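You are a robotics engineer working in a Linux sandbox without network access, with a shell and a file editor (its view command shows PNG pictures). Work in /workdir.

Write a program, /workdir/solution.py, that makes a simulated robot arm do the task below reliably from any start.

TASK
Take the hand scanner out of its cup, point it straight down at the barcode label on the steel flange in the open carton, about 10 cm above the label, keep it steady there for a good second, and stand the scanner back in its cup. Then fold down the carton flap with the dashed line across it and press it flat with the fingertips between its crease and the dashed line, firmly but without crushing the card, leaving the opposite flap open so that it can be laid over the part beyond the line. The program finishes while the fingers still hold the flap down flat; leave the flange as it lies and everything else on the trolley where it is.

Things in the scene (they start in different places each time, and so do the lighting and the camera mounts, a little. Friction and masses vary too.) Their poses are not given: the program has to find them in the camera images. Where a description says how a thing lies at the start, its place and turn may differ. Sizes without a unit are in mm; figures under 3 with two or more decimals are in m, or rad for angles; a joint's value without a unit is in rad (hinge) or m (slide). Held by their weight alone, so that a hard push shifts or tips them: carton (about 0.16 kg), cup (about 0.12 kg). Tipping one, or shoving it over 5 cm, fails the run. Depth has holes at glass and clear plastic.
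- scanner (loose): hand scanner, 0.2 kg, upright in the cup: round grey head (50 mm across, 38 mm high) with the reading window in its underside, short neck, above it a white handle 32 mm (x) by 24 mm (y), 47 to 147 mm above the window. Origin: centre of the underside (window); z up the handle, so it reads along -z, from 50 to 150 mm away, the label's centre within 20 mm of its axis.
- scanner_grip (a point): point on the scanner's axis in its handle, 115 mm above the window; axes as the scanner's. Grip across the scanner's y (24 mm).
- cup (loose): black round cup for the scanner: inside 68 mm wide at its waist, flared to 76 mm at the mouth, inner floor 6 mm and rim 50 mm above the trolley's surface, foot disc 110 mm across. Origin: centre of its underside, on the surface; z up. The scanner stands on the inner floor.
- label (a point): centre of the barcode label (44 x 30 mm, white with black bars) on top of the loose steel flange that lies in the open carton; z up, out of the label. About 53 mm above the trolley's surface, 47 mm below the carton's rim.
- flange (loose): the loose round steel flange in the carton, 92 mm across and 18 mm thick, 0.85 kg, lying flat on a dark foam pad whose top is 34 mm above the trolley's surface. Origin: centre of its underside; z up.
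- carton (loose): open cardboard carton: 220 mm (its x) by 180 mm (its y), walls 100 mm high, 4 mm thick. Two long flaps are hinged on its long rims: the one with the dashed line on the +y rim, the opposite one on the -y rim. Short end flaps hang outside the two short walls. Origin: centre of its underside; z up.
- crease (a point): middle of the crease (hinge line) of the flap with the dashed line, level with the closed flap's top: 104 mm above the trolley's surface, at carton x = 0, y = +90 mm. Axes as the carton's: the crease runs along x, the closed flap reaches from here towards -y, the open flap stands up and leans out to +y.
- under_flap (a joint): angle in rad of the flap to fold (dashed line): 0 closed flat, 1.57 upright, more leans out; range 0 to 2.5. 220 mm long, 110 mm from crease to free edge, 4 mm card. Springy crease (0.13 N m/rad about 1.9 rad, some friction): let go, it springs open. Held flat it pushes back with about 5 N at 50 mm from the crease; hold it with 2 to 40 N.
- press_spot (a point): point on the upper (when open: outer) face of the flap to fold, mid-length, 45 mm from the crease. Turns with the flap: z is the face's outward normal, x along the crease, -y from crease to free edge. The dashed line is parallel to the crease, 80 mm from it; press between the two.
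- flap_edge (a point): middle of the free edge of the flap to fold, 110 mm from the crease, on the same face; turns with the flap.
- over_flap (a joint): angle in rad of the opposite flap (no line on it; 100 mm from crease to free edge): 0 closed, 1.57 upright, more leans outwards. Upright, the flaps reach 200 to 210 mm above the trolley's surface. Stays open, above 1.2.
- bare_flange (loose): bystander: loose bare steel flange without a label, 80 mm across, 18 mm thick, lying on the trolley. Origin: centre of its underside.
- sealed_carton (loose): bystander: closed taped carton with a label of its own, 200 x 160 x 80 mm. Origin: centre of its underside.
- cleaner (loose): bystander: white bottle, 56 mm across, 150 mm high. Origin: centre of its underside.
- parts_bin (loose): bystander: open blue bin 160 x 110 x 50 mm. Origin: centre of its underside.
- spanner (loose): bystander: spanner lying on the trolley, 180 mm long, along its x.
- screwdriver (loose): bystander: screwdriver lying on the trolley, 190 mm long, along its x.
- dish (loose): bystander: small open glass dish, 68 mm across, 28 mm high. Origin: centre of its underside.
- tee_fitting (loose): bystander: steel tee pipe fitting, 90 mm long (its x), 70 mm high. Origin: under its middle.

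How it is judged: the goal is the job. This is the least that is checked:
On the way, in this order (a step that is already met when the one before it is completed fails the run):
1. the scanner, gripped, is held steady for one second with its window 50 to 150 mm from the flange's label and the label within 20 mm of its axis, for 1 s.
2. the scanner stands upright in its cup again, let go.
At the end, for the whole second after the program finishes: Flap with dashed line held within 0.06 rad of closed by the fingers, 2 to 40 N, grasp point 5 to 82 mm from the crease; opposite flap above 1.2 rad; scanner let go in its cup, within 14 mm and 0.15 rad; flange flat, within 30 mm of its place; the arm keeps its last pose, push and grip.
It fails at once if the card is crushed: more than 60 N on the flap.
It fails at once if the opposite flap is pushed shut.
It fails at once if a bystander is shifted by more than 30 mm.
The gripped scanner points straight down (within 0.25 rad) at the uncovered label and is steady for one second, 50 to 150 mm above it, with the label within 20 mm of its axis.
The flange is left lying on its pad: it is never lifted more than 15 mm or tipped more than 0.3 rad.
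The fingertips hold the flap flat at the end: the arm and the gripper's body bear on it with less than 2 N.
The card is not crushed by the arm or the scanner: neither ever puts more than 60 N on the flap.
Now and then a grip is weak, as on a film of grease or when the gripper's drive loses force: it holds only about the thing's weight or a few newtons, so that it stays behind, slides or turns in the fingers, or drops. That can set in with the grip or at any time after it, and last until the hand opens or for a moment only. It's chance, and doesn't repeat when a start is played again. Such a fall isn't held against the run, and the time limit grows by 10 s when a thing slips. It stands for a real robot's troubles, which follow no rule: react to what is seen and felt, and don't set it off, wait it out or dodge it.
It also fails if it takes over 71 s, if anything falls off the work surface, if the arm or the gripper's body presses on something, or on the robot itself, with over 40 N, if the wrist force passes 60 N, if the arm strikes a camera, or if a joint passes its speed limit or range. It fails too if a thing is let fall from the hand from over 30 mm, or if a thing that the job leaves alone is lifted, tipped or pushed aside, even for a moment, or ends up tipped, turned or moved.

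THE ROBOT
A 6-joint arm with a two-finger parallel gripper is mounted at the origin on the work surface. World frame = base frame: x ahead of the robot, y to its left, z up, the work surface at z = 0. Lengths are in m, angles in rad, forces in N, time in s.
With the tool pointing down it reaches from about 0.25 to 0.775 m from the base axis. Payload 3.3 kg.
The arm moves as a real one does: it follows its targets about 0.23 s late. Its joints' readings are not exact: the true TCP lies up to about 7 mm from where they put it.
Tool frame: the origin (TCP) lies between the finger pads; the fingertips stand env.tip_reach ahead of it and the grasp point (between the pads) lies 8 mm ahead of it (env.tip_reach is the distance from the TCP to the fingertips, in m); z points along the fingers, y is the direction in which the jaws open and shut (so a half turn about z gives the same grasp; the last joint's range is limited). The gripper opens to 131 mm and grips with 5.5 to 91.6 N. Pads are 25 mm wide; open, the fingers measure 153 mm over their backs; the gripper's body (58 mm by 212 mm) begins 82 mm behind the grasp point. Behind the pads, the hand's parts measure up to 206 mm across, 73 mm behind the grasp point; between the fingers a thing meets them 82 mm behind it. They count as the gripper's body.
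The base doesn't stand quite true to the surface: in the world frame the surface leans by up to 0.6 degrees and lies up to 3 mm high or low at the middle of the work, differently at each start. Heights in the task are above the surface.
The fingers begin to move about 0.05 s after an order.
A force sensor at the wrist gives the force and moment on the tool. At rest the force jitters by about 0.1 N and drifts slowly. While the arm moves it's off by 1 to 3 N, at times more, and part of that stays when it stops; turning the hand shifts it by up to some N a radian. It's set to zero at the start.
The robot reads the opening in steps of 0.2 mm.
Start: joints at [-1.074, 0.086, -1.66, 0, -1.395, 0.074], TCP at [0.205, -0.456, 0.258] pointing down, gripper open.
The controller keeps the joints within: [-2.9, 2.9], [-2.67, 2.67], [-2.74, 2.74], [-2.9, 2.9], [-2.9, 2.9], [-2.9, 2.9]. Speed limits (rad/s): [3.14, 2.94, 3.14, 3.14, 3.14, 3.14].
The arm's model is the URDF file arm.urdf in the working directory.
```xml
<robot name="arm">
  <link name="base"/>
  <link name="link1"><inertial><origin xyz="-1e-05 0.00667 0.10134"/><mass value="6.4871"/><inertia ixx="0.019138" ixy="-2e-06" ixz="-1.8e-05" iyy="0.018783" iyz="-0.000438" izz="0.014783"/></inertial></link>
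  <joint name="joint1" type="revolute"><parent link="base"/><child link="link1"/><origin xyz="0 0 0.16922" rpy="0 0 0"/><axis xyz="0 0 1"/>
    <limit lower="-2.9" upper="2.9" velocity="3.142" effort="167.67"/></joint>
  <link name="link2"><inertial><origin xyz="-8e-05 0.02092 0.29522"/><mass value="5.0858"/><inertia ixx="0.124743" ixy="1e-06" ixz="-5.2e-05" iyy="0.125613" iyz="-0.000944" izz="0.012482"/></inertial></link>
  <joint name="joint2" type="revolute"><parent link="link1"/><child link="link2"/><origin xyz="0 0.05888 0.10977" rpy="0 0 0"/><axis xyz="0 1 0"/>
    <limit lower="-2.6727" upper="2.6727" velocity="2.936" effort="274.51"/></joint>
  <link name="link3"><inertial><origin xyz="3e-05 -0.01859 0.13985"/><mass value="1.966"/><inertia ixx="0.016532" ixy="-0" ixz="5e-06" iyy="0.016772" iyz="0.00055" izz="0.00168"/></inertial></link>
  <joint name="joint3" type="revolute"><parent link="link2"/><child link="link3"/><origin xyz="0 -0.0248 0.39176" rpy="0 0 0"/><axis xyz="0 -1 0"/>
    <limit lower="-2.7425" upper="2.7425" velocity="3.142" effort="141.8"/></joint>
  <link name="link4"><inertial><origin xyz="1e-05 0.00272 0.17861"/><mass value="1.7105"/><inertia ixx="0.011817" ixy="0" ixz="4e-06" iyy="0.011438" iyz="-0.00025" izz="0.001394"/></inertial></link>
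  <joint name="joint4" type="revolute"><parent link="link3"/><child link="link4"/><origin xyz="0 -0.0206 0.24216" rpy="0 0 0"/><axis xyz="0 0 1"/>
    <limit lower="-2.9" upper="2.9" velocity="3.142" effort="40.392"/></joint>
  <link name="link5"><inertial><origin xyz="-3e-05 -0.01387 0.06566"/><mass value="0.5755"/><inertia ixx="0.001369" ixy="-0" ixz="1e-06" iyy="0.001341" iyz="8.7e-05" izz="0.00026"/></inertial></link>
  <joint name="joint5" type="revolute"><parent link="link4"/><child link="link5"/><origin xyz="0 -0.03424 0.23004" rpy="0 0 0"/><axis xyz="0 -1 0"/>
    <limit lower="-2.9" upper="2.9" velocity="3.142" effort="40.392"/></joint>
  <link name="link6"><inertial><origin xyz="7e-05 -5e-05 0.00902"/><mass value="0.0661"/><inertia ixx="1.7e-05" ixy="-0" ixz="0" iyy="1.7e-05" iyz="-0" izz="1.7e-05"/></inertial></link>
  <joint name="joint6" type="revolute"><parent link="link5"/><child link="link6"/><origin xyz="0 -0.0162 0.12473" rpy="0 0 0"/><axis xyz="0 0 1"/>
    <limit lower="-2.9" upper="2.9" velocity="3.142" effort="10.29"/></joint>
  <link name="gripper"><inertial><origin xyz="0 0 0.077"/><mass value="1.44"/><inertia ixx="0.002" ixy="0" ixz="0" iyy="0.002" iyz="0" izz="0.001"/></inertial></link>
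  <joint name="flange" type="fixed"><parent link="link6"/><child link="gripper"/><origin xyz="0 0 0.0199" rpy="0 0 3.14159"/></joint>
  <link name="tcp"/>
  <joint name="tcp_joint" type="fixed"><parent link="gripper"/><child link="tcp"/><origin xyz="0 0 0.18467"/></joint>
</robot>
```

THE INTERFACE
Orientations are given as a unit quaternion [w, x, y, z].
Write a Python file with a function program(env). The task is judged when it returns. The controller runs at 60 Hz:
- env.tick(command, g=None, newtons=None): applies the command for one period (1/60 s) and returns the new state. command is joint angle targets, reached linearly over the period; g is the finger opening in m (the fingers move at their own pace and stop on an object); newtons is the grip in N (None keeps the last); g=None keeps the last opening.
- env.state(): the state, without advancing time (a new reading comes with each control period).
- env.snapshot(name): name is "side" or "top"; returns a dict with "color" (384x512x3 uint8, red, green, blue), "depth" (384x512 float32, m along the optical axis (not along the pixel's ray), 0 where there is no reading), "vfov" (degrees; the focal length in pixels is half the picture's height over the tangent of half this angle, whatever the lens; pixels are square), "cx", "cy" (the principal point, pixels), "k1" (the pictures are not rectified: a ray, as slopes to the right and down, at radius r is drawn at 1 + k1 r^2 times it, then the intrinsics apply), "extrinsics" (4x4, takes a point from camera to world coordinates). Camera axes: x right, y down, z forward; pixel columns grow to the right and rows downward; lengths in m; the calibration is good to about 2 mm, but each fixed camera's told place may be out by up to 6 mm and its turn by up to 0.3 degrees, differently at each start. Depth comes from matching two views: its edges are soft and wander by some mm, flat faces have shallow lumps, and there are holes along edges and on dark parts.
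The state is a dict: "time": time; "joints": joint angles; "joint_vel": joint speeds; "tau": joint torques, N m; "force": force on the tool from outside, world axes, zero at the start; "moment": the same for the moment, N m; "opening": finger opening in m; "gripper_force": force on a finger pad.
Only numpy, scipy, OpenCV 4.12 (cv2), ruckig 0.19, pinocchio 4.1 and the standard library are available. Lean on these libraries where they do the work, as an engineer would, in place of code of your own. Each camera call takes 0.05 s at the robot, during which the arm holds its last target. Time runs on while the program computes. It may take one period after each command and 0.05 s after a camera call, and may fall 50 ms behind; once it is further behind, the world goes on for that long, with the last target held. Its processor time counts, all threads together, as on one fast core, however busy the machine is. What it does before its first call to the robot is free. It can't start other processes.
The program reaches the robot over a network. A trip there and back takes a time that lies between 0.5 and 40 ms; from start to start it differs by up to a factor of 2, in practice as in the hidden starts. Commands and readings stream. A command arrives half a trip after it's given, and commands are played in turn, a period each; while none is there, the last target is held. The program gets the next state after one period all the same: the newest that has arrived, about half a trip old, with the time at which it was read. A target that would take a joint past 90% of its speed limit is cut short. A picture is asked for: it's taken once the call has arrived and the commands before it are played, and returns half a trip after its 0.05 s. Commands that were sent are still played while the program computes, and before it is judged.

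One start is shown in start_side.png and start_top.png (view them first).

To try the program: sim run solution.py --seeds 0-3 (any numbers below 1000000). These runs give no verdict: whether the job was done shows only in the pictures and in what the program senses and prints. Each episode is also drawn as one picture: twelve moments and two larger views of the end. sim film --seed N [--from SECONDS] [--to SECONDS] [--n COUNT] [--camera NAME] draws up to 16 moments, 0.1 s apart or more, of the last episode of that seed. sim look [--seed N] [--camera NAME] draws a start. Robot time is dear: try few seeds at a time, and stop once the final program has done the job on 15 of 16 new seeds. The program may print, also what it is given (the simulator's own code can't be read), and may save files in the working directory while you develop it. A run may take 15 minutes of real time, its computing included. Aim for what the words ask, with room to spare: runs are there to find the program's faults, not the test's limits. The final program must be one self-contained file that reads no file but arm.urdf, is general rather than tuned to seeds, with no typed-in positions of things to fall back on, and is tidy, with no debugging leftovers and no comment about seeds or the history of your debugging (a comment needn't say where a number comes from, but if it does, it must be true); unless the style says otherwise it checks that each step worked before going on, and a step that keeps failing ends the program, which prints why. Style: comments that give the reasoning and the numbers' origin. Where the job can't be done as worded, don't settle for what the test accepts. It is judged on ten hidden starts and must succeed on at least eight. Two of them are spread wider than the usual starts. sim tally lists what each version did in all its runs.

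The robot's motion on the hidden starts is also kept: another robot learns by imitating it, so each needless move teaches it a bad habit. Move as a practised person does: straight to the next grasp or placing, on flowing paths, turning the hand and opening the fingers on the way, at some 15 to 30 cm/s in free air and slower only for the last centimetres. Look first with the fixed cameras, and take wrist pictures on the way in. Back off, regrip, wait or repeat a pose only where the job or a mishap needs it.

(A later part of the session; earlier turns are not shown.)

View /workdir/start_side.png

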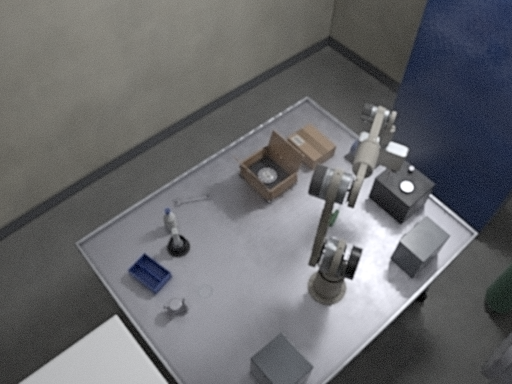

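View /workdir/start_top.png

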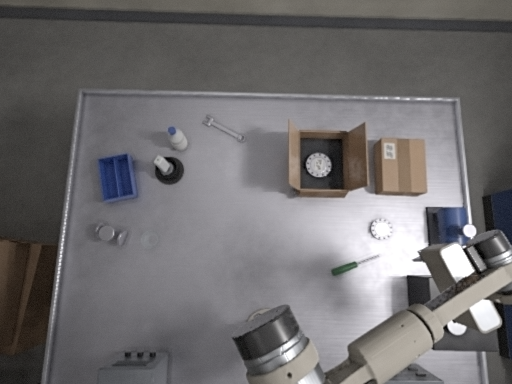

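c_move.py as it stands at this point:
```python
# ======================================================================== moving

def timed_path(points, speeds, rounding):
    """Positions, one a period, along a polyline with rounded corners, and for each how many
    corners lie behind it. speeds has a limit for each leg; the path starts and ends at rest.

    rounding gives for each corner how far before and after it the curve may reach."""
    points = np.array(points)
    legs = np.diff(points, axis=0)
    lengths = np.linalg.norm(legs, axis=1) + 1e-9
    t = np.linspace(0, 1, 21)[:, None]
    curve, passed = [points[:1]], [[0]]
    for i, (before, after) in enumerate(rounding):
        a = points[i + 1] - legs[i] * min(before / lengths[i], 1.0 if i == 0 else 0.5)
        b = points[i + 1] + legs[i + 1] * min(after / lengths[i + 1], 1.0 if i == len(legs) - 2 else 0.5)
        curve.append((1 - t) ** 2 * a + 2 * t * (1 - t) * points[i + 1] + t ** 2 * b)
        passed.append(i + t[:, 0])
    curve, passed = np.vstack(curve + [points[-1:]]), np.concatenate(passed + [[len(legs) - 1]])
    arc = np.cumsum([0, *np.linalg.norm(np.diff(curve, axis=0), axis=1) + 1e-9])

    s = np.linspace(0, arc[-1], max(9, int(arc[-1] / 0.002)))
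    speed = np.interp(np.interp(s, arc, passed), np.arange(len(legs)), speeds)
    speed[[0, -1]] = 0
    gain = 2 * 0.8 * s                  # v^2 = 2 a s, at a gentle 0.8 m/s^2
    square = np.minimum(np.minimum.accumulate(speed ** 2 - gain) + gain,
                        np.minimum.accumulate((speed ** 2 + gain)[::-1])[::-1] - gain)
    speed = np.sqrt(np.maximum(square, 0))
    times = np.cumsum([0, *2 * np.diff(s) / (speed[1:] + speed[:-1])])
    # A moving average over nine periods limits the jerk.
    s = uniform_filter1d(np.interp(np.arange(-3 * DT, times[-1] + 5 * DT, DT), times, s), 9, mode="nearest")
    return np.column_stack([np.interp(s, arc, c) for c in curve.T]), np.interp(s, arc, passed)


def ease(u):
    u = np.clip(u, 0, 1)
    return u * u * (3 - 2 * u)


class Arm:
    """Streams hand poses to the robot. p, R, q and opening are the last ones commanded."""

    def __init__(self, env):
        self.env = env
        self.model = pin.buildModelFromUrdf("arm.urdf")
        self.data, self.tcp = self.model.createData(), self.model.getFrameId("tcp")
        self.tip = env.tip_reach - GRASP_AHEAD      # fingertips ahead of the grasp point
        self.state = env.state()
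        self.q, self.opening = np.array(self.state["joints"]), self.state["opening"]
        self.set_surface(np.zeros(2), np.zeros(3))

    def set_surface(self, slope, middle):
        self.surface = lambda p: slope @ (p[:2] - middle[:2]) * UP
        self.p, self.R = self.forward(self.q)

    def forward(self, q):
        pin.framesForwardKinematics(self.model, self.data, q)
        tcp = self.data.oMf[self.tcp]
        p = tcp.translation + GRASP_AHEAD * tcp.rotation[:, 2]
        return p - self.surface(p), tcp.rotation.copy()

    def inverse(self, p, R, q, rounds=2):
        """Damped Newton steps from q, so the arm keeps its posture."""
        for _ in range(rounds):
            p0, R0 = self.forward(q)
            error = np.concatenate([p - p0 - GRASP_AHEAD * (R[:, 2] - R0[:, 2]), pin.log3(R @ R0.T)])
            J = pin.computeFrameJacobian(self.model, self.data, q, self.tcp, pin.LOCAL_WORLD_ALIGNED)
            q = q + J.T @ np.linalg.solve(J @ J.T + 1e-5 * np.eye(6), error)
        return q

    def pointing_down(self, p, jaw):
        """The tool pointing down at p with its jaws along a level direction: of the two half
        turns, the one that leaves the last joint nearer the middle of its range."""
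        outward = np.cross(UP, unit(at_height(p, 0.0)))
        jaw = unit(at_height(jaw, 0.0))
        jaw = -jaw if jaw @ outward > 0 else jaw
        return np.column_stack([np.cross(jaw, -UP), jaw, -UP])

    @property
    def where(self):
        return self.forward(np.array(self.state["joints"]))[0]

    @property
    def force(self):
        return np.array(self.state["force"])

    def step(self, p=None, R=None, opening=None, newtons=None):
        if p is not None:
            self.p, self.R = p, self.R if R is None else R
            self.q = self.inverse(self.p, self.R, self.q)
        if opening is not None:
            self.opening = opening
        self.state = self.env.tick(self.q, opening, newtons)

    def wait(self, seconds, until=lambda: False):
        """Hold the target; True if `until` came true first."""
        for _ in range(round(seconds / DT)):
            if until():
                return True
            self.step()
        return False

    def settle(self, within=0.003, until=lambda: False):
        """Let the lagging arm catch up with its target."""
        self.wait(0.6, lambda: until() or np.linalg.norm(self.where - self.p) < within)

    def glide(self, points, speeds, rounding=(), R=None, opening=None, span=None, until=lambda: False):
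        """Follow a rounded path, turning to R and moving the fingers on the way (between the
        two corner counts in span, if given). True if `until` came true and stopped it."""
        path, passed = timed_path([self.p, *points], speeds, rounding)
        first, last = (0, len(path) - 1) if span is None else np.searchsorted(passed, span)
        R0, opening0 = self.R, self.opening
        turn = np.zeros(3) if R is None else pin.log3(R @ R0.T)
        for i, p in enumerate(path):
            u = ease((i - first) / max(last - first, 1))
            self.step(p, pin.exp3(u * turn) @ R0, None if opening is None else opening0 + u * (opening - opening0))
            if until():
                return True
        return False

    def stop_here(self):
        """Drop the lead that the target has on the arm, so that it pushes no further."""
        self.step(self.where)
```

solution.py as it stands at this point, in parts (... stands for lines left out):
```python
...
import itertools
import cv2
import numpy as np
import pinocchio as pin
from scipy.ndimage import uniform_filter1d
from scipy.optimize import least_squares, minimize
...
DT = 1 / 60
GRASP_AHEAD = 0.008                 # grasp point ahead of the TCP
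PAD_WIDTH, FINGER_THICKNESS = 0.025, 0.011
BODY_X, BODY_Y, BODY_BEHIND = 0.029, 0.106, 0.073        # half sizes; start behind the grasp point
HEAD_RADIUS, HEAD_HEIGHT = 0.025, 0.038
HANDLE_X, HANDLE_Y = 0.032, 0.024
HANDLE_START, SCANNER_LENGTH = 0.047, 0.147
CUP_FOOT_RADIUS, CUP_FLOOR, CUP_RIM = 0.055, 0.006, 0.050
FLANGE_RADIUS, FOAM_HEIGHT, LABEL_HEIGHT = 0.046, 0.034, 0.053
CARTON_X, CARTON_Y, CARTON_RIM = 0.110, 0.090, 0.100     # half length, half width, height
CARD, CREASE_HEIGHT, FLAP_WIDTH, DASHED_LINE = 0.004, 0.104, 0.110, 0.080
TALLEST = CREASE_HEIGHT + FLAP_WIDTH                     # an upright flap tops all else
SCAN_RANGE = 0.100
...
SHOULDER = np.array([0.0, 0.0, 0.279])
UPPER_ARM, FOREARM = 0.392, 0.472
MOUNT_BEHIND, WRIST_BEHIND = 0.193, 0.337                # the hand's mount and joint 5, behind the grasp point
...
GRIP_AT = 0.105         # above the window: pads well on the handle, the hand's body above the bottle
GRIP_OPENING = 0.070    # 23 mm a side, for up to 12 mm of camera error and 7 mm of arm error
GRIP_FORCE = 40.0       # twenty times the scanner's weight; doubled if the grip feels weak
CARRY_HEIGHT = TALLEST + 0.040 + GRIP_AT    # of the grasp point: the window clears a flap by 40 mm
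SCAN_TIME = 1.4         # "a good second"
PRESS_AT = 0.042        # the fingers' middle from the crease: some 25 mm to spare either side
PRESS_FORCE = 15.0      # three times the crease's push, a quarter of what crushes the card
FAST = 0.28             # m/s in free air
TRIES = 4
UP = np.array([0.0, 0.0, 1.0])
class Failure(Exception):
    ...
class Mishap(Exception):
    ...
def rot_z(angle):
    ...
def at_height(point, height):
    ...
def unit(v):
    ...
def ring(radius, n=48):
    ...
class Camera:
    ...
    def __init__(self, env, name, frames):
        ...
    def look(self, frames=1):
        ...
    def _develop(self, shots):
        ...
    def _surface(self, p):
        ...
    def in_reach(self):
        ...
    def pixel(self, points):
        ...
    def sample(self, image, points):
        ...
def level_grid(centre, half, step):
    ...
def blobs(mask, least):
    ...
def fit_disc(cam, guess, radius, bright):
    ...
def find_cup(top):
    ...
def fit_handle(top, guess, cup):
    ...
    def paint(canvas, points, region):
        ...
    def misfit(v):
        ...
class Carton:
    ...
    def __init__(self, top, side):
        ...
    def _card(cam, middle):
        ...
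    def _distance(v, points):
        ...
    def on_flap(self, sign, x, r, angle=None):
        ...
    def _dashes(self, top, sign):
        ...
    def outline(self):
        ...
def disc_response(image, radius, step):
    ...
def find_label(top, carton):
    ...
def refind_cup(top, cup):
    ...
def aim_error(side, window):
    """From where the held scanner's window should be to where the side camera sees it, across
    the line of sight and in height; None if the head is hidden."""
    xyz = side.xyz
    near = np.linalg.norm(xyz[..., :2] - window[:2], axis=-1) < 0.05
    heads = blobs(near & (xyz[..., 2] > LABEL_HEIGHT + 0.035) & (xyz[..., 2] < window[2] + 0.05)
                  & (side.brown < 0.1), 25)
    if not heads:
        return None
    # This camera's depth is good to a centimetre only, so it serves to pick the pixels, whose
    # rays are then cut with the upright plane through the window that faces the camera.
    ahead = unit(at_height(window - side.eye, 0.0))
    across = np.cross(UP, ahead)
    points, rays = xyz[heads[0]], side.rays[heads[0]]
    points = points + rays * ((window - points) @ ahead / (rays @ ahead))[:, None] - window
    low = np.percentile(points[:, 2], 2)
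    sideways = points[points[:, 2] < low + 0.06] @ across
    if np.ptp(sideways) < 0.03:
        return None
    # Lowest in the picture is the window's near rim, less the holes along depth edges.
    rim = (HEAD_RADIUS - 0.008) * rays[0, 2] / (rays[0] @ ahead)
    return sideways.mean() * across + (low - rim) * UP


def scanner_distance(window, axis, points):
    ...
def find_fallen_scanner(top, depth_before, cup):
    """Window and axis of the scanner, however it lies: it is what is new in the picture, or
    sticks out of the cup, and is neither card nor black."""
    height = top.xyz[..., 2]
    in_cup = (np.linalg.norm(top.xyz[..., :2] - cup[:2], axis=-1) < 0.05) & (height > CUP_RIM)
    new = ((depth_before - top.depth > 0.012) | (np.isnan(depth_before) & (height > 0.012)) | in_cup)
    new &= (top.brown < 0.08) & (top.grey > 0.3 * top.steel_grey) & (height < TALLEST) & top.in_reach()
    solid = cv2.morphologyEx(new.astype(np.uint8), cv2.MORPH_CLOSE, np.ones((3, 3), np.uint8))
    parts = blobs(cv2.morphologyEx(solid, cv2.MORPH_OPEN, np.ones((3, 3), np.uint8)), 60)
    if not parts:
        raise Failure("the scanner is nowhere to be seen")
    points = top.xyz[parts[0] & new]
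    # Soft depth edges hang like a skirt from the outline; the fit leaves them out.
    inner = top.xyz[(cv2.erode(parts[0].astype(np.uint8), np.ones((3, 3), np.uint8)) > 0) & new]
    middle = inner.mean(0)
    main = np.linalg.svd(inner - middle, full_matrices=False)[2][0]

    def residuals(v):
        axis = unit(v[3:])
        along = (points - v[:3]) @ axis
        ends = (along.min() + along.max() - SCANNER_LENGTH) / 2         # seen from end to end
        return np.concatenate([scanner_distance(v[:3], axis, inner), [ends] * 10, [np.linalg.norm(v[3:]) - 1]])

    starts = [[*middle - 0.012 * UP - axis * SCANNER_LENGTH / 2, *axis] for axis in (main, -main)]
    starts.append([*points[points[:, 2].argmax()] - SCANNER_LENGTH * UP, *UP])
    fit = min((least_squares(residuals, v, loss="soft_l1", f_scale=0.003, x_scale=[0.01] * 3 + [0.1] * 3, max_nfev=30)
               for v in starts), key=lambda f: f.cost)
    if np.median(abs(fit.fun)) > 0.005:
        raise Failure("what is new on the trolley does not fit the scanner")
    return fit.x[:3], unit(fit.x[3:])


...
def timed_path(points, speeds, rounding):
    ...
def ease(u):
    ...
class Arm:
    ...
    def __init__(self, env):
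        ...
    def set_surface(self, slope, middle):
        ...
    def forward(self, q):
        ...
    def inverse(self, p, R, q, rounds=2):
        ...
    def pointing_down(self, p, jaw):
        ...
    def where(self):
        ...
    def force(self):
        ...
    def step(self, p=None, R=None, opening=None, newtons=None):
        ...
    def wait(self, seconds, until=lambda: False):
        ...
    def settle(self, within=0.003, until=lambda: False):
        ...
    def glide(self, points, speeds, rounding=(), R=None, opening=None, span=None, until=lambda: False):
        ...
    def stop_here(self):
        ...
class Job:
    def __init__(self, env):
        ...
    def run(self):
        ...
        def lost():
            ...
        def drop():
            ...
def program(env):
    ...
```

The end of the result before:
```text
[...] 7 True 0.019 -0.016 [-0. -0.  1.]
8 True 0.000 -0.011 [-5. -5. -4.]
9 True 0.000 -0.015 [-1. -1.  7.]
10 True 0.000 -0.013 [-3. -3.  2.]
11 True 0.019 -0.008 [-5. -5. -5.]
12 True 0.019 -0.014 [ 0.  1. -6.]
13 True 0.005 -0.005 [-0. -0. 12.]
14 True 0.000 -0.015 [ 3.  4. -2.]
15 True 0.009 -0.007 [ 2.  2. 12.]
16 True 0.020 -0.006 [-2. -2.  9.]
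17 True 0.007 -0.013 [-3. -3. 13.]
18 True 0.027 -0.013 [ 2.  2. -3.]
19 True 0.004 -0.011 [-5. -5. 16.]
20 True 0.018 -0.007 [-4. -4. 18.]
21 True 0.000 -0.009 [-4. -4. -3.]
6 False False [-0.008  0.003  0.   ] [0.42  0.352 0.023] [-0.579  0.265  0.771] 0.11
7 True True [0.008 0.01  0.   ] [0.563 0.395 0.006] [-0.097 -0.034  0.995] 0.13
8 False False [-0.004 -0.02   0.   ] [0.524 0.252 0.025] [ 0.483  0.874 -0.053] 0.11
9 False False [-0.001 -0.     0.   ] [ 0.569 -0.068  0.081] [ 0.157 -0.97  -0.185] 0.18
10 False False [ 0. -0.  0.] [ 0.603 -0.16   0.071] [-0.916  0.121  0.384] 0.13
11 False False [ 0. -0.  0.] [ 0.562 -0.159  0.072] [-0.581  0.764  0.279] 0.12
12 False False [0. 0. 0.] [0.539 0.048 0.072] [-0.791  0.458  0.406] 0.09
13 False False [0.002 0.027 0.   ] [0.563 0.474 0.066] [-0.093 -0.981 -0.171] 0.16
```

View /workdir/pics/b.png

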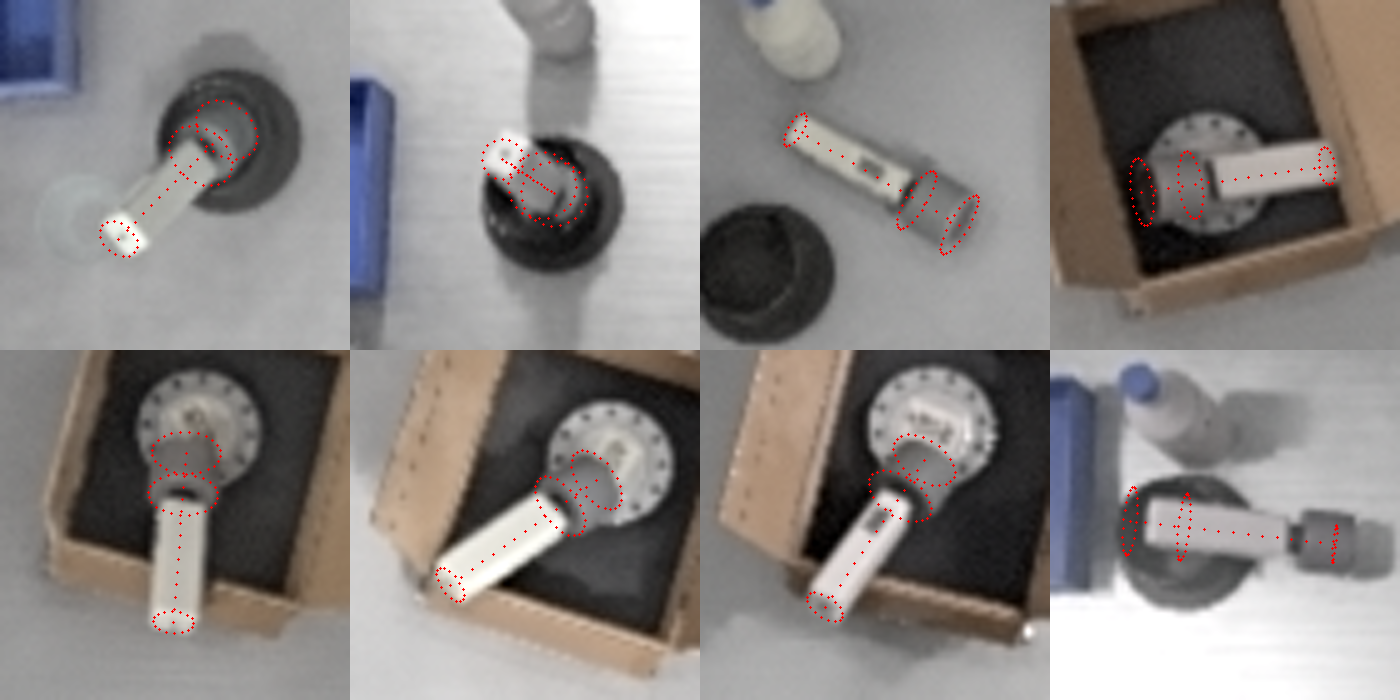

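```bash
cd /workdir; python3 - <<'E'
s=open('b_see.py').read()
s=s.replace("(HEAD_RADIUS - 0.008)","(HEAD_RADIUS - 0.012)")
s=s.replace('''    in_cup = (np.linalg.norm(top.xyz[..., :2] - cup[:2], axis=-1) < 0.05) & (height > CUP_RIM)
    new = ((depth_before - top.depth > 0.012) | (np.isnan(depth_before) & (height > 0.012)) | in_cup)
    new &= (top.brown < 0.08) & (top.grey > 0.3 * top.steel_grey) & (height < TALLEST) & top.in_reach()
''','''    at_cup = np.linalg.norm(top.xyz[..., :2] - cup[:2], axis=-1) < CUP_FOOT_RADIUS
    new = (depth_before - top.depth > 0.012) | (np.isnan(depth_before) & (height > 0.012))
    new = np.where(at_cup, (height > CUP_RIM) | ((height > 0.02) & (top.grey > 0.8 * top.steel_grey)), new)
    new &= (top.brown < 0.08) & (top.grey > 0.25 * top.steel_grey) & (height < TALLEST) & top.in_reach()
''')
s=s.replace('''    fit = min((least_squares(residuals, v, loss="soft_l1", f_scale=0.003, x_scale=[0.01] * 3 + [0.1] * 3, max_nfev=30)
               for v in starts), key=lambda f: f.cost)
''','''    fits = [least_squares(residuals, v, loss="soft_l1", f_scale=0.003, x_scale=[0.01] * 3 + [0.1] * 3, max_nfev=30)
            for v in starts]

    def doubt(fit):
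        """The misfit, trebled if the grey head would be brighter than the white handle."""
        grey = top.sample(top.grey, fit.x[:3] + np.outer([0.015, 0.025, 0.11, 0.13], unit(fit.x[3:])))
        return fit.cost * (3 if grey[:2].mean() > grey[2:].mean() else 1)

    fit = min(fits, key=doubt)
''')
open('b_see.py','w').write(s)

s=open('c_move.py').read()
a=s.index('class Arm:')
s=s[:a]+'''def within_reach(p, R):
    """p, drawn in towards the base if the elbow would come within half a radian of straight.
    Only the high parts of a path at the far side of the trolley are ever affected."""
    wrist = p - WRIST_BEHIND * R[:, 2] - SHOULDER
    radius, most = np.hypot(*wrist[:2]), np.sqrt(0.835 ** 2 - wrist[2] ** 2)
    return p - at_height(wrist, 0.0) * max(0.0, 1 - most / radius)


class Arm:
    """Streams hand poses to the robot. p, R, q and opening are the last ones commanded."""

    def __init__(self, env):
        self.env = env
        self.model = pin.buildModelFromUrdf("arm.urdf")
        self.data, self.tcp = self.model.createData(), self.model.getFrameId("tcp")
        self.limit = self.model.upperPositionLimit - 0.1
        self.tip = env.tip_reach - GRASP_AHEAD      # fingertips ahead of the grasp point
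        self.state = env.state()
        self.q, self.opening = np.array(self.state["joints"]), self.state["opening"]
        self.set_surface(np.zeros(2), np.zeros(3))

    def set_surface(self, slope, middle):
        self.surface = lambda p: slope @ (p[:2] - middle[:2]) * UP
        self.p, self.R = self.forward(self.q)

    def forward(self, q):
        pin.framesForwardKinematics(self.model, self.data, q)
        tcp = self.data.oMf[self.tcp]
        p = tcp.translation + GRASP_AHEAD * tcp.rotation[:, 2]
        return p - self.surface(p), tcp.rotation.copy()

    def inverse(self, p, R, q, rounds=2):
        """Damped Newton steps from q, so the arm keeps its posture."""
        for _ in range(rounds):
            p0, R0 = self.forward(q)
            error = np.concatenate([p - p0 - GRASP_AHEAD * (R[:, 2] - R0[:, 2]), pin.log3(R @ R0.T)])
            J = pin.computeFrameJacobian(self.model, self.data, q, self.tcp, pin.LOCAL_WORLD_ALIGNED)
            change = J.T @ np.linalg.solve(J @ J.T + 1e-5 * np.eye(6), error)
            q = q + change / max(1.0, abs(change).max() / 0.5)
        return q

    def postures(self, p, R):
        """Joint angles for a hand pose, elbow up: the wrist bent down (as at the start), then
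        flipped. A spherical wrist gives the first guess; the real one has offsets."""
        wrist = p - WRIST_BEHIND * R[:, 2] - SHOULDER
        reach = np.linalg.norm(wrist)
        if not 0.27 < reach < 0.84:
            return
        elbow = np.arccos((reach ** 2 - UPPER_ARM ** 2 - FOREARM ** 2) / (2 * UPPER_ARM * FOREARM))
        shoulder = np.arccos(wrist[2] / reach) - np.arcsin(FOREARM * np.sin(elbow) / reach)
        q = np.array([np.arctan2(wrist[1], wrist[0]), shoulder, -elbow, 0, 0, 0])
        M = self.forward(q)[1].T @ R
        bend, roll, spin = np.arccos(np.clip(M[2, 2], -1, 1)), np.arctan2(-M[1, 2], -M[0, 2]), np.arctan2(-M[2, 1], M[2, 0])
        for joints in ((roll, -bend, spin), (roll + np.pi, bend, spin + np.pi)):
            q[3:] = joints
            solved = (self.inverse(p, R, q, 8) + np.pi) % (2 * np.pi) - np.pi
            if (abs(solved) < self.limit).all() and np.linalg.norm(self.forward(solved)[0] - p) < 0.001:
                yield solved

    def turn_for(self, p, jaw):
        """The turn about the vertical that lays the downward hand's jaws along a direction at p.
        Half turns give the same grasp: take the least turn that keeps joint 6 in range."""
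        turn = (np.arctan2(jaw[1], jaw[0]) - np.arctan2(self.R[1, 1], self.R[0, 1])) % np.pi
        swept = np.arctan2(p[1], p[0]) - np.arctan2(self.p[1], self.p[0])
        options = [t for t in turn + np.pi * np.arange(-2, 2) if abs(self.q[5] + swept - t) < 2.0]
        return min(options, key=lambda t: abs(swept - t))

    @property
    def where(self):
        return self.forward(np.array(self.state["joints"]))[0]

    @property
    def force(self):
        return np.array(self.state["force"])

    def step(self, p=None, R=None, opening=None, newtons=None):
        if p is not None:
            self.R = self.R if R is None else R
            self.p = within_reach(p, self.R)
            self.q = self.inverse(self.p, self.R, self.q)
            if (abs(self.q) > self.limit + 0.09).any():
                raise Failure("the path leaves a joint's range")
        if opening is not None:
            self.opening = opening
        self.state = self.env.tick(self.q, opening, newtons)

    def wait(self, seconds, until=lambda: False):
        """Hold the target; True if `until` came true first."""
        for _ in range(round(seconds / DT)):
            if until():
                return True
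            self.step()
        return False

    def settle(self, within=0.003, until=lambda: False):
        """Let the lagging arm catch up with its target; True if `until` came true first."""
        for _ in range(round(0.6 / DT)):
            if until():
                return True
            if np.linalg.norm(self.where - self.p) < within:
                break
            self.step()
        return False

    def wrench(self):
        """Force and moment at rest, averaged over a tenth of a second."""
        readings = []
        for _ in range(6):
            self.step()
            readings.append([self.state["force"], self.state["moment"]])
        return np.mean(readings, axis=0)

    def glide(self, points, speeds, rounding=(), turn=0.0, opening=None, span=None,
              until=lambda: False, brake=0.0):
        """Follow a rounded path, turning about the vertical and moving the fingers on the way
        (between the two corner counts in span, if given). If `until` comes true, stop within
        `brake` seconds and return True."""
        path, passed = timed_path([self.p, *points], speeds, rounding)
        end = len(path) - 1
        first, last = (0, end) if span is None else np.searchsorted(passed, span)
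        R0, opening0 = self.R, self.opening
        at, rate, stopping = 0.0, 1.0, False
        while at < end and rate > 0:
            at = min(at + rate, end)
            i, u = min(int(at), end - 1), ease((at - first) / max(last - first, 1))
            self.step(path[i] + (at - i) * (path[i + 1] - path[i]), rot_z(u * turn) @ R0,
                      None if opening is None else opening0 + u * (opening - opening0))
            stopping = until() or stopping
            if stopping:
                rate -= DT / max(brake, DT)
        return stopping

    def swing(self, q, opening=None, until=lambda: False):
        """Move straight in joint space, as a large change of the hand's tilt needs."""
        q0, opening0 = self.q, self.opening
        length = np.linalg.norm(np.diff([self.forward(v)[0] for v in np.linspace(q0, q, 10)], axis=0), axis=1).sum()
        seconds = max(0.4, 1.25 * length / FAST, abs(q - q0).max() / 1.0)
        for u in ease(np.linspace(0, 1, round(seconds / DT))):
            self.q = q0 + u * (q - q0)
            self.p, self.R = self.forward(self.q)
            self.step(opening=None if opening is None else opening0 + u * (opening - opening0))
            if until():
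                return True
        return False

    def stop_here(self):
        """Drop the lead that the target has on the arm, so that it pushes no further."""
        self.step(self.where)


# ======================================================================== regrasping a fallen scanner

def box_distance(points, centre, half):
    d = abs(points - centre) - half
    return np.linalg.norm(np.maximum(d, 0), axis=-1) + np.minimum(d.max(-1), 0)


class Regrasp:
    """Plans how to pick up a scanner that lies or leans, and how to stand it in the cup.

    The jaws close across the handle. The hand is pitched against the scanner's axis, so once
    the scanner is upright the hand is tilted by that pitch; the least pitch that keeps hand and
    wrist clear of everything wins. The hand goes straight down and up at both ends."""

    def __init__(self, arm, top, carton, cup, window, axis):
        self.arm = arm
        seen = top.xyz[top.in_reach() & (top.xyz[..., 2] > 0.012) & (top.xyz[..., 2] < TALLEST + 0.01)]
        seen = seen[scanner_distance(window, axis, seen) > 0.012]
        seen = seen[np.unique(np.round(seen / 0.008).astype(int), axis=0, return_index=True)[1]]
        self.things = np.vstack([seen, carton.outline()])

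        for _, p, R, pitch in sorted(self._grasps(window, axis), key=lambda g: g[0])[:40]:
            picks = [(q, R @ half) for half in (np.eye(3), rot_z(np.pi)) for q in self._columns(p, R @ half)]
            for q, hand in sorted(picks, key=lambda pick: abs(pick[0] - arm.q).max()):
                self.pick, self.above_pick = p, q
                self.window = hand.T @ (window - p)         # in the tool frame
                if self._plan_seat(cup, hand.T @ axis) and self._free_swing(arm.q, q):
                    print(f"regrasping with the hand pitched {np.degrees(pitch):.0f} degrees to the scanner")
                    return
        raise Failure("the scanner lies where the hand cannot get at it")

    def _hand_clearance(self, p, R):
        """Least gap from the hand to the things and the surface, on its way down to p."""
        near = self.things[np.linalg.norm(self.things[:, :2] - p[:2], axis=1) < 0.24]
        near = np.vstack([near, p - UP])[None] - (p + np.array([0, 0.015, 0.035, 0.06, 0.1, 0.14])[:, None, None] * UP)
        near = near @ R
        near[..., 1] = abs(near[..., 1])
        body = [0, 0, -(MOUNT_BEHIND + BODY_BEHIND) / 2], [BODY_X, BODY_Y, (MOUNT_BEHIND - BODY_BEHIND) / 2]
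        finger = ([0, (GRIP_OPENING + FINGER_THICKNESS) / 2, (self.arm.tip - BODY_BEHIND) / 2],
                  [PAD_WIDTH / 2, FINGER_THICKNESS / 2, (self.arm.tip + BODY_BEHIND) / 2])
        above_surface = p[2] + R[2] @ body[0] - abs(R[2]) @ body[1]
        # The fingers may come closer: they go slowly, and a touch is felt.
        return min(box_distance(near, *body).min(), above_surface, box_distance(near, *finger).min() + 0.008)

    def _grasps(self, window, axis):
        """(cost, p, R, pitch) of each grasp that leaves the hand room."""
        level = unit(np.cross(UP, axis) + [0, 1e-6, 0])
        rolls = np.radians((0, 20, -20, 40, -40) if axis[2] < 0.7 else (0, 30, -30, 60, -60, 90))
        for along, roll, pitch in itertools.product((0.115, 0.09), rolls, np.radians((0, 20, 35, 50, 65, 80, 95))):
            jaw = pin.exp3(roll * axis) @ level
            ahead = pin.exp3(-pitch * jaw) @ -axis
            tilt = np.arccos(-ahead[2])
            R, p = np.column_stack([np.cross(jaw, ahead), jaw, ahead]), window + along * axis
            corner = [PAD_WIDTH / 2, GRIP_OPENING / 2 + FINGER_THICKNESS, self.arm.tip]
            raised = max(0.0, 0.003 + abs(R[2]) @ corner - p[2])        # fingertips off the surface
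            if tilt < np.radians(60) and raised < 0.009:
                p = p + raised * UP
                clearance = self._hand_clearance(p, R)
                if clearance > 0:
                    yield pitch + tilt + abs(roll) + 60 * raised - 150 * min(clearance, 0.02), p, R, pitch

    def _arm_clearance(self, q):
        """Least gap from wrist and forearm, taken as balls of 55 mm radius (sized from the
        pictures, as the URDF has no shapes), to the things and the surface."""
        self.arm.forward(q)
        joint4, joint5, joint6 = (self.arm.data.oMi[k] for k in (4, 5, 6))
        balls = np.vstack([np.linspace(joint4.translation, joint5.translation, 4),
                           np.linspace(joint5.translation, joint6.translation, 3),
                           joint5.translation + np.outer([0.05, 0.1], joint5.rotation[:, 1])])
        gap = balls[:, 2].min()
        if gap < TALLEST + 0.1:
            gap = min(gap, np.linalg.norm(self.things - balls[:, None], axis=-1).min())
        return gap - 0.055

    def _columns(self, p, R):
        """Joint angles at carrying height from which the hand can go straight down to p."""
        for q in self.arm.postures(p, R):
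            if abs(q[4]) > 2.0 or self._arm_clearance(q) < 0.015:
                continue
            for height in np.linspace(p[2], CARRY_HEIGHT, 12):
                before, q = q, self.arm.inverse(within_reach(at_height(p, height), R), R, q, 3)
                if abs(q - before).max() > 0.2 or abs(q[4]) < 0.25 or (abs(q) > self.arm.limit).any():
                    break       # too near the wrist's singularity or a joint's end
            else:
                yield q

    def _free_swing(self, q0, q1):
        """Whether the hand and what hangs from it stay above everything, and clear of the base."""
        for q in np.linspace(q0, q1, 12):
            p, R = self.arm.forward(q)
            window = p + R @ self.window
            lowest = min(window[2] - HEAD_RADIUS, p[2] - BODY_BEHIND * R[2, 2] - BODY_Y * abs(R[2, 1]) - BODY_X)
            if min(lowest, p[2]) < TALLEST or np.hypot(*p[:2]) < 0.25:
                return False
        return True

    def _plan_seat(self, cup, axis):
        """Choose the side from which the tilted hand comes to the cup; axis is in the tool frame."""
        jaw = np.array([0.0, 1.0, 0.0])
        upright, options = np.array([np.cross(jaw, axis), jaw, axis]), []
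        for azimuth in np.arange(18) * np.pi / 9:
            R = rot_z(azimuth) @ upright
            p = at_height(cup, CUP_FLOOR) - R @ self.window
            options += [(abs(q - self.above_pick).max(), p, R, q) for q in self._columns(p, R)]
        for _, p, R, q in sorted(options, key=lambda o: o[0]):
            if self._hand_clearance(p, R) > 0.018 and self._free_swing(self.above_pick, q):
                self.seat, self.above_seat = p, q
                return True
        return False


'''
open('c_move.py','w').write(s)
E
cat > d_job.py <<'E'
# ======================================================================== the job

class Job:
    """The steps of the job. self.cup, handle, label and carton are as the top camera sees them."""

    def __init__(self, env):
        self.arm = Arm(env)
        self.top, self.side = Camera(env, "top", 3), Camera(env, "side", 1)
        self.first_depth = self.top.depth
        if not self.find_scanner_in_cup():
            raise Failure("no scanner standing in a cup is to be seen")
        self.carton = Carton(self.top, self.side)
        self.label = find_label(self.top, self.carton)
        # The cameras' errors are independent. The side camera is twice as far away, so its
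        # turn counts double: about 7 mm of scatter against 4 mm, hence a weight of a quarter.
        self.shift = 0.25 * self.carton.side_shift
        self.arm.set_surface(self.top.plane[:2], (self.cup + self.label) / 2)
        self.scanned = False
        self.squeeze, self.weak_for, self.hang = GRIP_FORCE, 0.0, GRIP_AT

    def run(self):
        self.insist(self.scan_and_put_back, self.recover_scanner)
        self.insist(self.fold_flap, self.recover_carton)

    @staticmethod
    def insist(step, recover):
        for attempt in range(TRIES):
            try:
                if attempt:
                    recover()
                return step()
            except Mishap as mishap:
                print(mishap)
        raise Failure(f"{step.__name__} went wrong {TRIES} times")

    # ---- looking ----

    def find_scanner_in_cup(self):
        found = find_cup(self.top)
        if found:
            self.cup = found[0]
            self.handle, self.handle_yaw = fit_handle(self.top, found[1], self.cup)
        return bool(found)

    def rise(self):
        """Take the empty hand up out of everything and point it down, if it is not so yet."""
        arm = self.arm
        tilted = arm.R[2, 2] > -0.999 or abs(arm.q[3]) > 0.1
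        height = CARRY_HEIGHT if tilted else TALLEST + 0.05
        if arm.p[2] < height:
            arm.glide([at_height(arm.p, height)], [0.2])
        if tilted:
            self.swing_to(arm.p)

    def swing_to(self, p):
        """To p with the hand pointing down and joint 6 in the middle of its range."""
        R = rot_z(np.arctan2(p[1], p[0])) @ np.diag([1.0, -1.0, -1.0])
        self.arm.swing(next(self.arm.postures(within_reach(p, R), R)), GRIP_OPENING)

    def look_from_aside(self):
        """Turn the arm out of the top camera's view, to the nearer side, and look."""
        azimuth = np.copysign(1.1, self.arm.p[1])
        self.swing_to(rot_z(azimuth) @ [0.5, 0.0, CARRY_HEIGHT])
        self.arm.settle(0.01)
        self.top.look(3)

    # ---- holding the scanner ----

    def close_fingers(self):
        """Grip the handle. A grip that is weak from the outset is let go and taken again."""
        arm = self.arm
        for attempt in range(2):
            if attempt:
                print("the grip is weak: gripping again")
                self.open_fingers()
            self.squeeze, self.weak_for = GRIP_FORCE, 0.0
            arm.step(opening=0.0, newtons=GRIP_FORCE)
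            arm.wait(0.55, lambda: arm.state["gripper_force"] > 0.85 * GRIP_FORCE)
            arm.wait(0.1)
            if not 0.8 * HANDLE_Y < arm.state["opening"] < 1.1 * np.hypot(HANDLE_X, HANDLE_Y):
                self.open_fingers()
                raise Mishap("the fingers did not close on the handle")
            if arm.state["gripper_force"] > 0.85 * GRIP_FORCE:
                break

    def open_fingers(self):
        arm = self.arm
        wanted = min(arm.state["opening"] + 0.025, GRIP_OPENING - 0.005)
        arm.step(opening=GRIP_OPENING)
        if not arm.wait(1.5, lambda: arm.state["opening"] > wanted):
            raise Failure("the fingers do not open")

    def feel_grip(self):
        """Called each period while carrying: True once the grip has been weak for a while.
        A sound grip reads at least 0.93 of what was ordered."""
        arm = self.arm
        if arm.state["opening"] < HANDLE_Y / 2:
            raise Mishap("the scanner slipped out of the fingers")
        self.weak_for = self.weak_for + DT if arm.state["gripper_force"] < 0.85 * self.squeeze else 0.0
        if self.weak_for > 2.5 * DT and self.squeeze == GRIP_FORCE:
            print("the grip feels weak: squeezing harder")
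            self.squeeze = 2 * GRIP_FORCE
            arm.step(newtons=self.squeeze)
        return self.weak_for > 0.3

    def carrying(self):
        """Watch over a carry that goes on however weak the grip is."""
        self.feel_grip()
        if np.linalg.norm(self.arm.force) > 30:
            self.arm.stop_here()
            raise Failure("the scanner is caught on something")
        return False

    def come_down(self, points, speeds, rounding, **on_the_way):
        """Lower the open hand round the handle, stopping if the fingers land on something."""
        arm = self.arm
        free = arm.force

        def touched():
            return np.linalg.norm(arm.force - free) > 12

        if arm.glide(points, speeds, rounding, until=touched, **on_the_way) or arm.settle(until=touched):
            arm.step(arm.where + 0.002 * UP)
            arm.wait(0.3)
            if np.linalg.norm(arm.p - points[-1]) > 0.014:
                raise Mishap("the hand touched something on its way to the handle")

    def stand_in_cup(self, seat, via, speeds, rounding):
        """Carry the scanner through `via`, lower it until it stands, and let go. seat is the
        grasp point with the scanner on the cup's floor. True if the floor was felt just there."""
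        arm = self.arm
        hanging = arm.wrench()
        mouth = seat + (CUP_RIM - CUP_FLOOR + 0.015) * UP

        def landed():
            # The reading is up to 3 N off in motion; beyond that the cup bears the scanner.
            return self.carrying() or (arm.where[2] < mouth[2] and arm.force[2] - hanging[0, 2] > 5)

        for _ in range(TRIES):
            # Slow from the mouth on: a scanner that slid or turned lands early, and at 5 cm/s
            # the arm's lag lets the force rise to some 30 N.
            floor = [mouth, seat + 0.008 * UP, seat - 0.003 * UP]
            if not (arm.glide(via + floor, speeds + [0.05, 0.025], rounding + [(0.03, 0.003), (0.004, 0.004)], until=landed)
                    or arm.wait(0.3, landed) or arm.glide([seat - 0.025 * UP], [0.02], until=landed)
                    or arm.wait(0.3, landed)):
                raise Failure("there is no floor where the cup was seen")
            early = arm.where[2] - seat[2]
            if early < 0.032:
                break
            # On the rim. The moment about the window tells on which side it bears.
            print("the scanner landed on the cup's rim")
            force, moment = np.array([arm.force, arm.state["moment"]]) - hanging
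            window = MOUNT_BEHIND * arm.R[:, 2] + at_height(self.cup + self.shift - self.aimed_seat, -self.hang)
            away = -0.012 * unit(at_height(np.cross(UP, moment - np.cross(window, force)), 0.0))
            arm.stop_here()
            arm.glide([at_height(arm.p, mouth[2] + 0.01)], [0.1])
            seat, mouth = seat + away, mouth + away
            via, speeds, rounding = [], [0.05], []
        else:
            raise Failure("the scanner does not go into its cup")
        arm.stop_here()
        self.open_fingers()
        return abs(early) < 0.008 and bool(via)

    # ---- the scan ----

    def scan_and_put_back(self):
        if self.scanned:        # it fell after the scan and has been stood in its cup since
            return
        arm = self.arm
        grip = at_height(self.handle, CUP_FLOOR + GRIP_AT) + self.shift
        turn = arm.turn_for(grip, rot_z(self.handle_yaw)[:, 1])
        above = at_height(grip, TALLEST + 0.055)
        if np.linalg.norm((arm.p - grip)[:2]) > 0.1:
            self.come_down([above, grip + 0.06 * UP, grip], [FAST, 0.2, 0.1], [(0.15, 0.08), (0.02, 0.02)],
                           turn=turn, opening=GRIP_OPENING, span=(0, 0.6))
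        else:
            self.come_down([above, grip + 0.06 * UP, grip], [0.1, 0.15, 0.1], [(0.05, 0.03), (0.02, 0.02)],
                           turn=turn, opening=GRIP_OPENING, span=(0, 1))
        self.close_fingers()
        self.hang = GRIP_AT

        # The hand keeps its heading all the way, so an offset of the handle along the pads,
        # which comes from the cameras' error, offsets the same error at the label.
        target = at_height(self.label, LABEL_HEIGHT + SCAN_RANGE + GRIP_AT) + self.shift
        over_cup, over_label = at_height(grip, CARRY_HEIGHT), at_height(target, CARRY_HEIGHT)

        def turn_back():
            """A grip that stays weak is renewed, as long as the cup is the nearer end."""
            self.carrying()
            return self.weak_for > 0.3 and np.linalg.norm((arm.p - grip)[:2]) < np.linalg.norm((arm.p - target)[:2])

        if arm.glide([over_cup, over_label, target], [0.22, FAST, 0.18], [(0.17, 0.14), (0.07, 0.08)],
                     until=turn_back, brake=0.3):
            via = [at_height(grip, arm.p[2])] if np.linalg.norm((arm.p - grip)[:2]) > 0.01 else []
            self.stand_in_cup(grip, via, [0.15] * (len(via) + 1), [(0.06, 0.06)] * len(via))
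            raise Mishap("the grip stayed weak, so the scanner was put down to be gripped afresh")
        self.hold_over_label()

        slid = (self.hang - GRIP_AT) * UP
        if not self.stand_in_cup(grip + slid, [at_height(arm.p, CARRY_HEIGHT) + slid, over_cup + slid],
                                 [0.22, FAST, 0.2], [(0.08, 0.07), (0.14, 0.12)]):
            raise Mishap("the cup's floor was not felt where it should be")

    def hold_over_label(self):
        """Check the aim with the side camera, and count the time that the scanner is still."""
        arm = self.arm
        window = at_height(self.label, LABEL_HEIGHT + SCAN_RANGE) + self.carton.side_shift
        for _ in range(TRIES):
            arm.settle(until=self.carrying)
            began = arm.state["time"]
            self.side.look()
            error = aim_error(self.side, window)
            # A sound grip shows up to 8 mm across and 15 mm in height, from calibration alone.
            if error is not None and (np.hypot(*error[:2]) > 0.014 or error[2] < -0.02):
                print(f"the scanner is {np.round(1000 * error)} mm off its mark: correcting")
                error[2] = min(error[2], 0.0)
                self.hang -= error[2]
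                arm.glide([arm.p - error], [0.08], until=self.carrying)
                continue
            force, pads = arm.force, arm.state["gripper_force"]

            def jolted():
                return (self.carrying() or abs(arm.state["gripper_force"] - pads) > 0.1 * pads
                        or abs(arm.force[2] - force[2]) > 2.0)

            if not arm.wait(began + SCAN_TIME - arm.state["time"], jolted):
                self.scanned = True
                print("label scanned")
                return
            print("the scanner moved in the fingers: holding again")
            arm.wait(0.2, self.carrying)
        print("the scanner could not be held steady")

    def recover_scanner(self):
        """Make sure that the scanner stands in its cup, picking it up if it has fallen."""
        arm = self.arm
        arm.step(opening=GRIP_OPENING)
        self.rise()
        arm.settle(0.01)
        self.top.look(3)
        if self.find_scanner_in_cup():
            return
        self.look_from_aside()
        if self.find_scanner_in_cup():
            return
        self.cup = refind_cup(self.top, self.cup)
        window, axis = find_fallen_scanner(self.top, self.first_depth, self.cup)
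        plan = Regrasp(arm, self.top, self.carton, self.cup, window, axis)

        pick, seat = plan.pick + self.shift, plan.seat + self.shift
        arm.swing(plan.above_pick, GRIP_OPENING)
        arm.settle(0.01)
        self.come_down([pick + 0.09 * UP, pick + 0.04 * UP, pick], [0.2, 0.08, 0.04], [(0.03, 0.02), (0.01, 0.01)])
        self.close_fingers()
        arm.glide([arm.p + 0.05 * UP, at_height(plan.pick, CARRY_HEIGHT)], [0.08, 0.22], [(0.02, 0.02)], until=self.carrying)
        arm.swing(plan.above_seat, until=self.carrying)
        arm.settle(0.01, self.carrying)
        self.window = plan.window
        self.stand_in_cup(seat, [], [0.2], [])

        self.look_at_cup_and_carton()

    def look_at_cup_and_carton(self):
        self.rise()
        self.arm.settle(0.01)
        self.top.look(3)
        if not self.find_scanner_in_cup():
            self.look_from_aside()
            if not self.find_scanner_in_cup():
                raise Mishap("the scanner does not stand in its cup")

    # ---- the flap ----

    def fold_flap(self):
        """Push the flap over from outside with the shut fingertips, and press it flat.

        The jaws lie along the crease, so the hand's long body stays clear of the other flap."""
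        arm, carton = self.arm, self.carton
        free = arm.force

        def tips_at(out, up):
            """The grasp point for fingertips outside and above the middle of the crease."""
            return (carton.origin + self.shift + (CARTON_Y + out) * carton.axes[:, 1]
                    + (CREASE_HEIGHT + up + arm.tip) * UP)

        # The fingers come in 30 mm outside the flap's edge and 30 mm below it. Once the flap is
        # upright, the pads' leading corner follows a circle round the crease, so as not to rub.
        radius = PRESS_AT + PAD_WIDTH / 2
        edge_out, edge_up = -FLAP_WIDTH * np.cos(carton.angle[1]), FLAP_WIDTH * np.sin(carton.angle[1])
        outside = tips_at(max(edge_out, 0.0) + PAD_WIDTH / 2 + 0.03, min(edge_up - 0.03, 0.075))
        arc = [tips_at(PAD_WIDTH / 2 - radius * np.cos(a), radius * np.sin(a)) for a in np.radians((90, 70, 50, 30, 11))]
        flat = tips_at(-PRESS_AT, 0.0)
        clear = at_height(arm.p, max(arm.p[2], CUP_FLOOR + SCANNER_LENGTH + arm.tip + 0.05))
        beside = outside + 0.03 * carton.axes[:, 1] + 0.02 * UP
        points = [clear, beside, outside, *arc, flat - 0.015 * UP]
        speeds = [0.2, 0.25, 0.18, 0.13, 0.11, 0.1, 0.08, 0.04, 0.012]
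        rounding = [(0.03, 0.06)] + [(0.04, 0.04)] * 6 + [(0.01, 0.002)]
        spring = []

        def push():
            return arm.force[2] - free[2]

        def stopped():
            if np.linalg.norm(arm.where - flat) < 0.03:
                spring.append(push())
            return np.linalg.norm(arm.force - free) > 11

        turn = arm.turn_for(outside, carton.axes[:, 0])
        if not arm.glide(points, speeds, rounding, turn, 0.0, (0.5, 2.0), stopped) and not arm.wait(0.3, stopped):
            raise Mishap("the fingers found no flap to press")
        # The crease pushes back with about 5 N all the way, then the rim stops the flap.
        if not spring or np.median(spring) < 2 or abs(arm.where[2] - flat[2]) > 0.013:
            arm.stop_here()
            raise Mishap("the fingers were stopped, but not by the flap lying flat")

        # The arm yields by about 0.3 mm per newton; this gain is slow enough for its lag.
        steady = 0.0
        for _ in range(round(4 / DT)):
            excess = push() - PRESS_FORCE
            arm.step(arm.p + 0.0004 * excess * DT * UP)
            steady = steady + DT if abs(excess) < 4 else 0.0
            if steady > 0.4:
                print(f"flap held flat with {push():.0f} N, {1000 * (arm.where[2] - flat[2]):+.0f} mm from the expected height")
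                return
        raise Mishap("the push on the flap does not settle")

    def recover_carton(self):
        self.rise()
        self.look_from_aside()
        self.side.look()
        self.carton = Carton(self.top, self.side)


def program(env):
    try:
        Job(env).run()
    except Failure as failure:
        print(f"stopped: {failure}")
E
```

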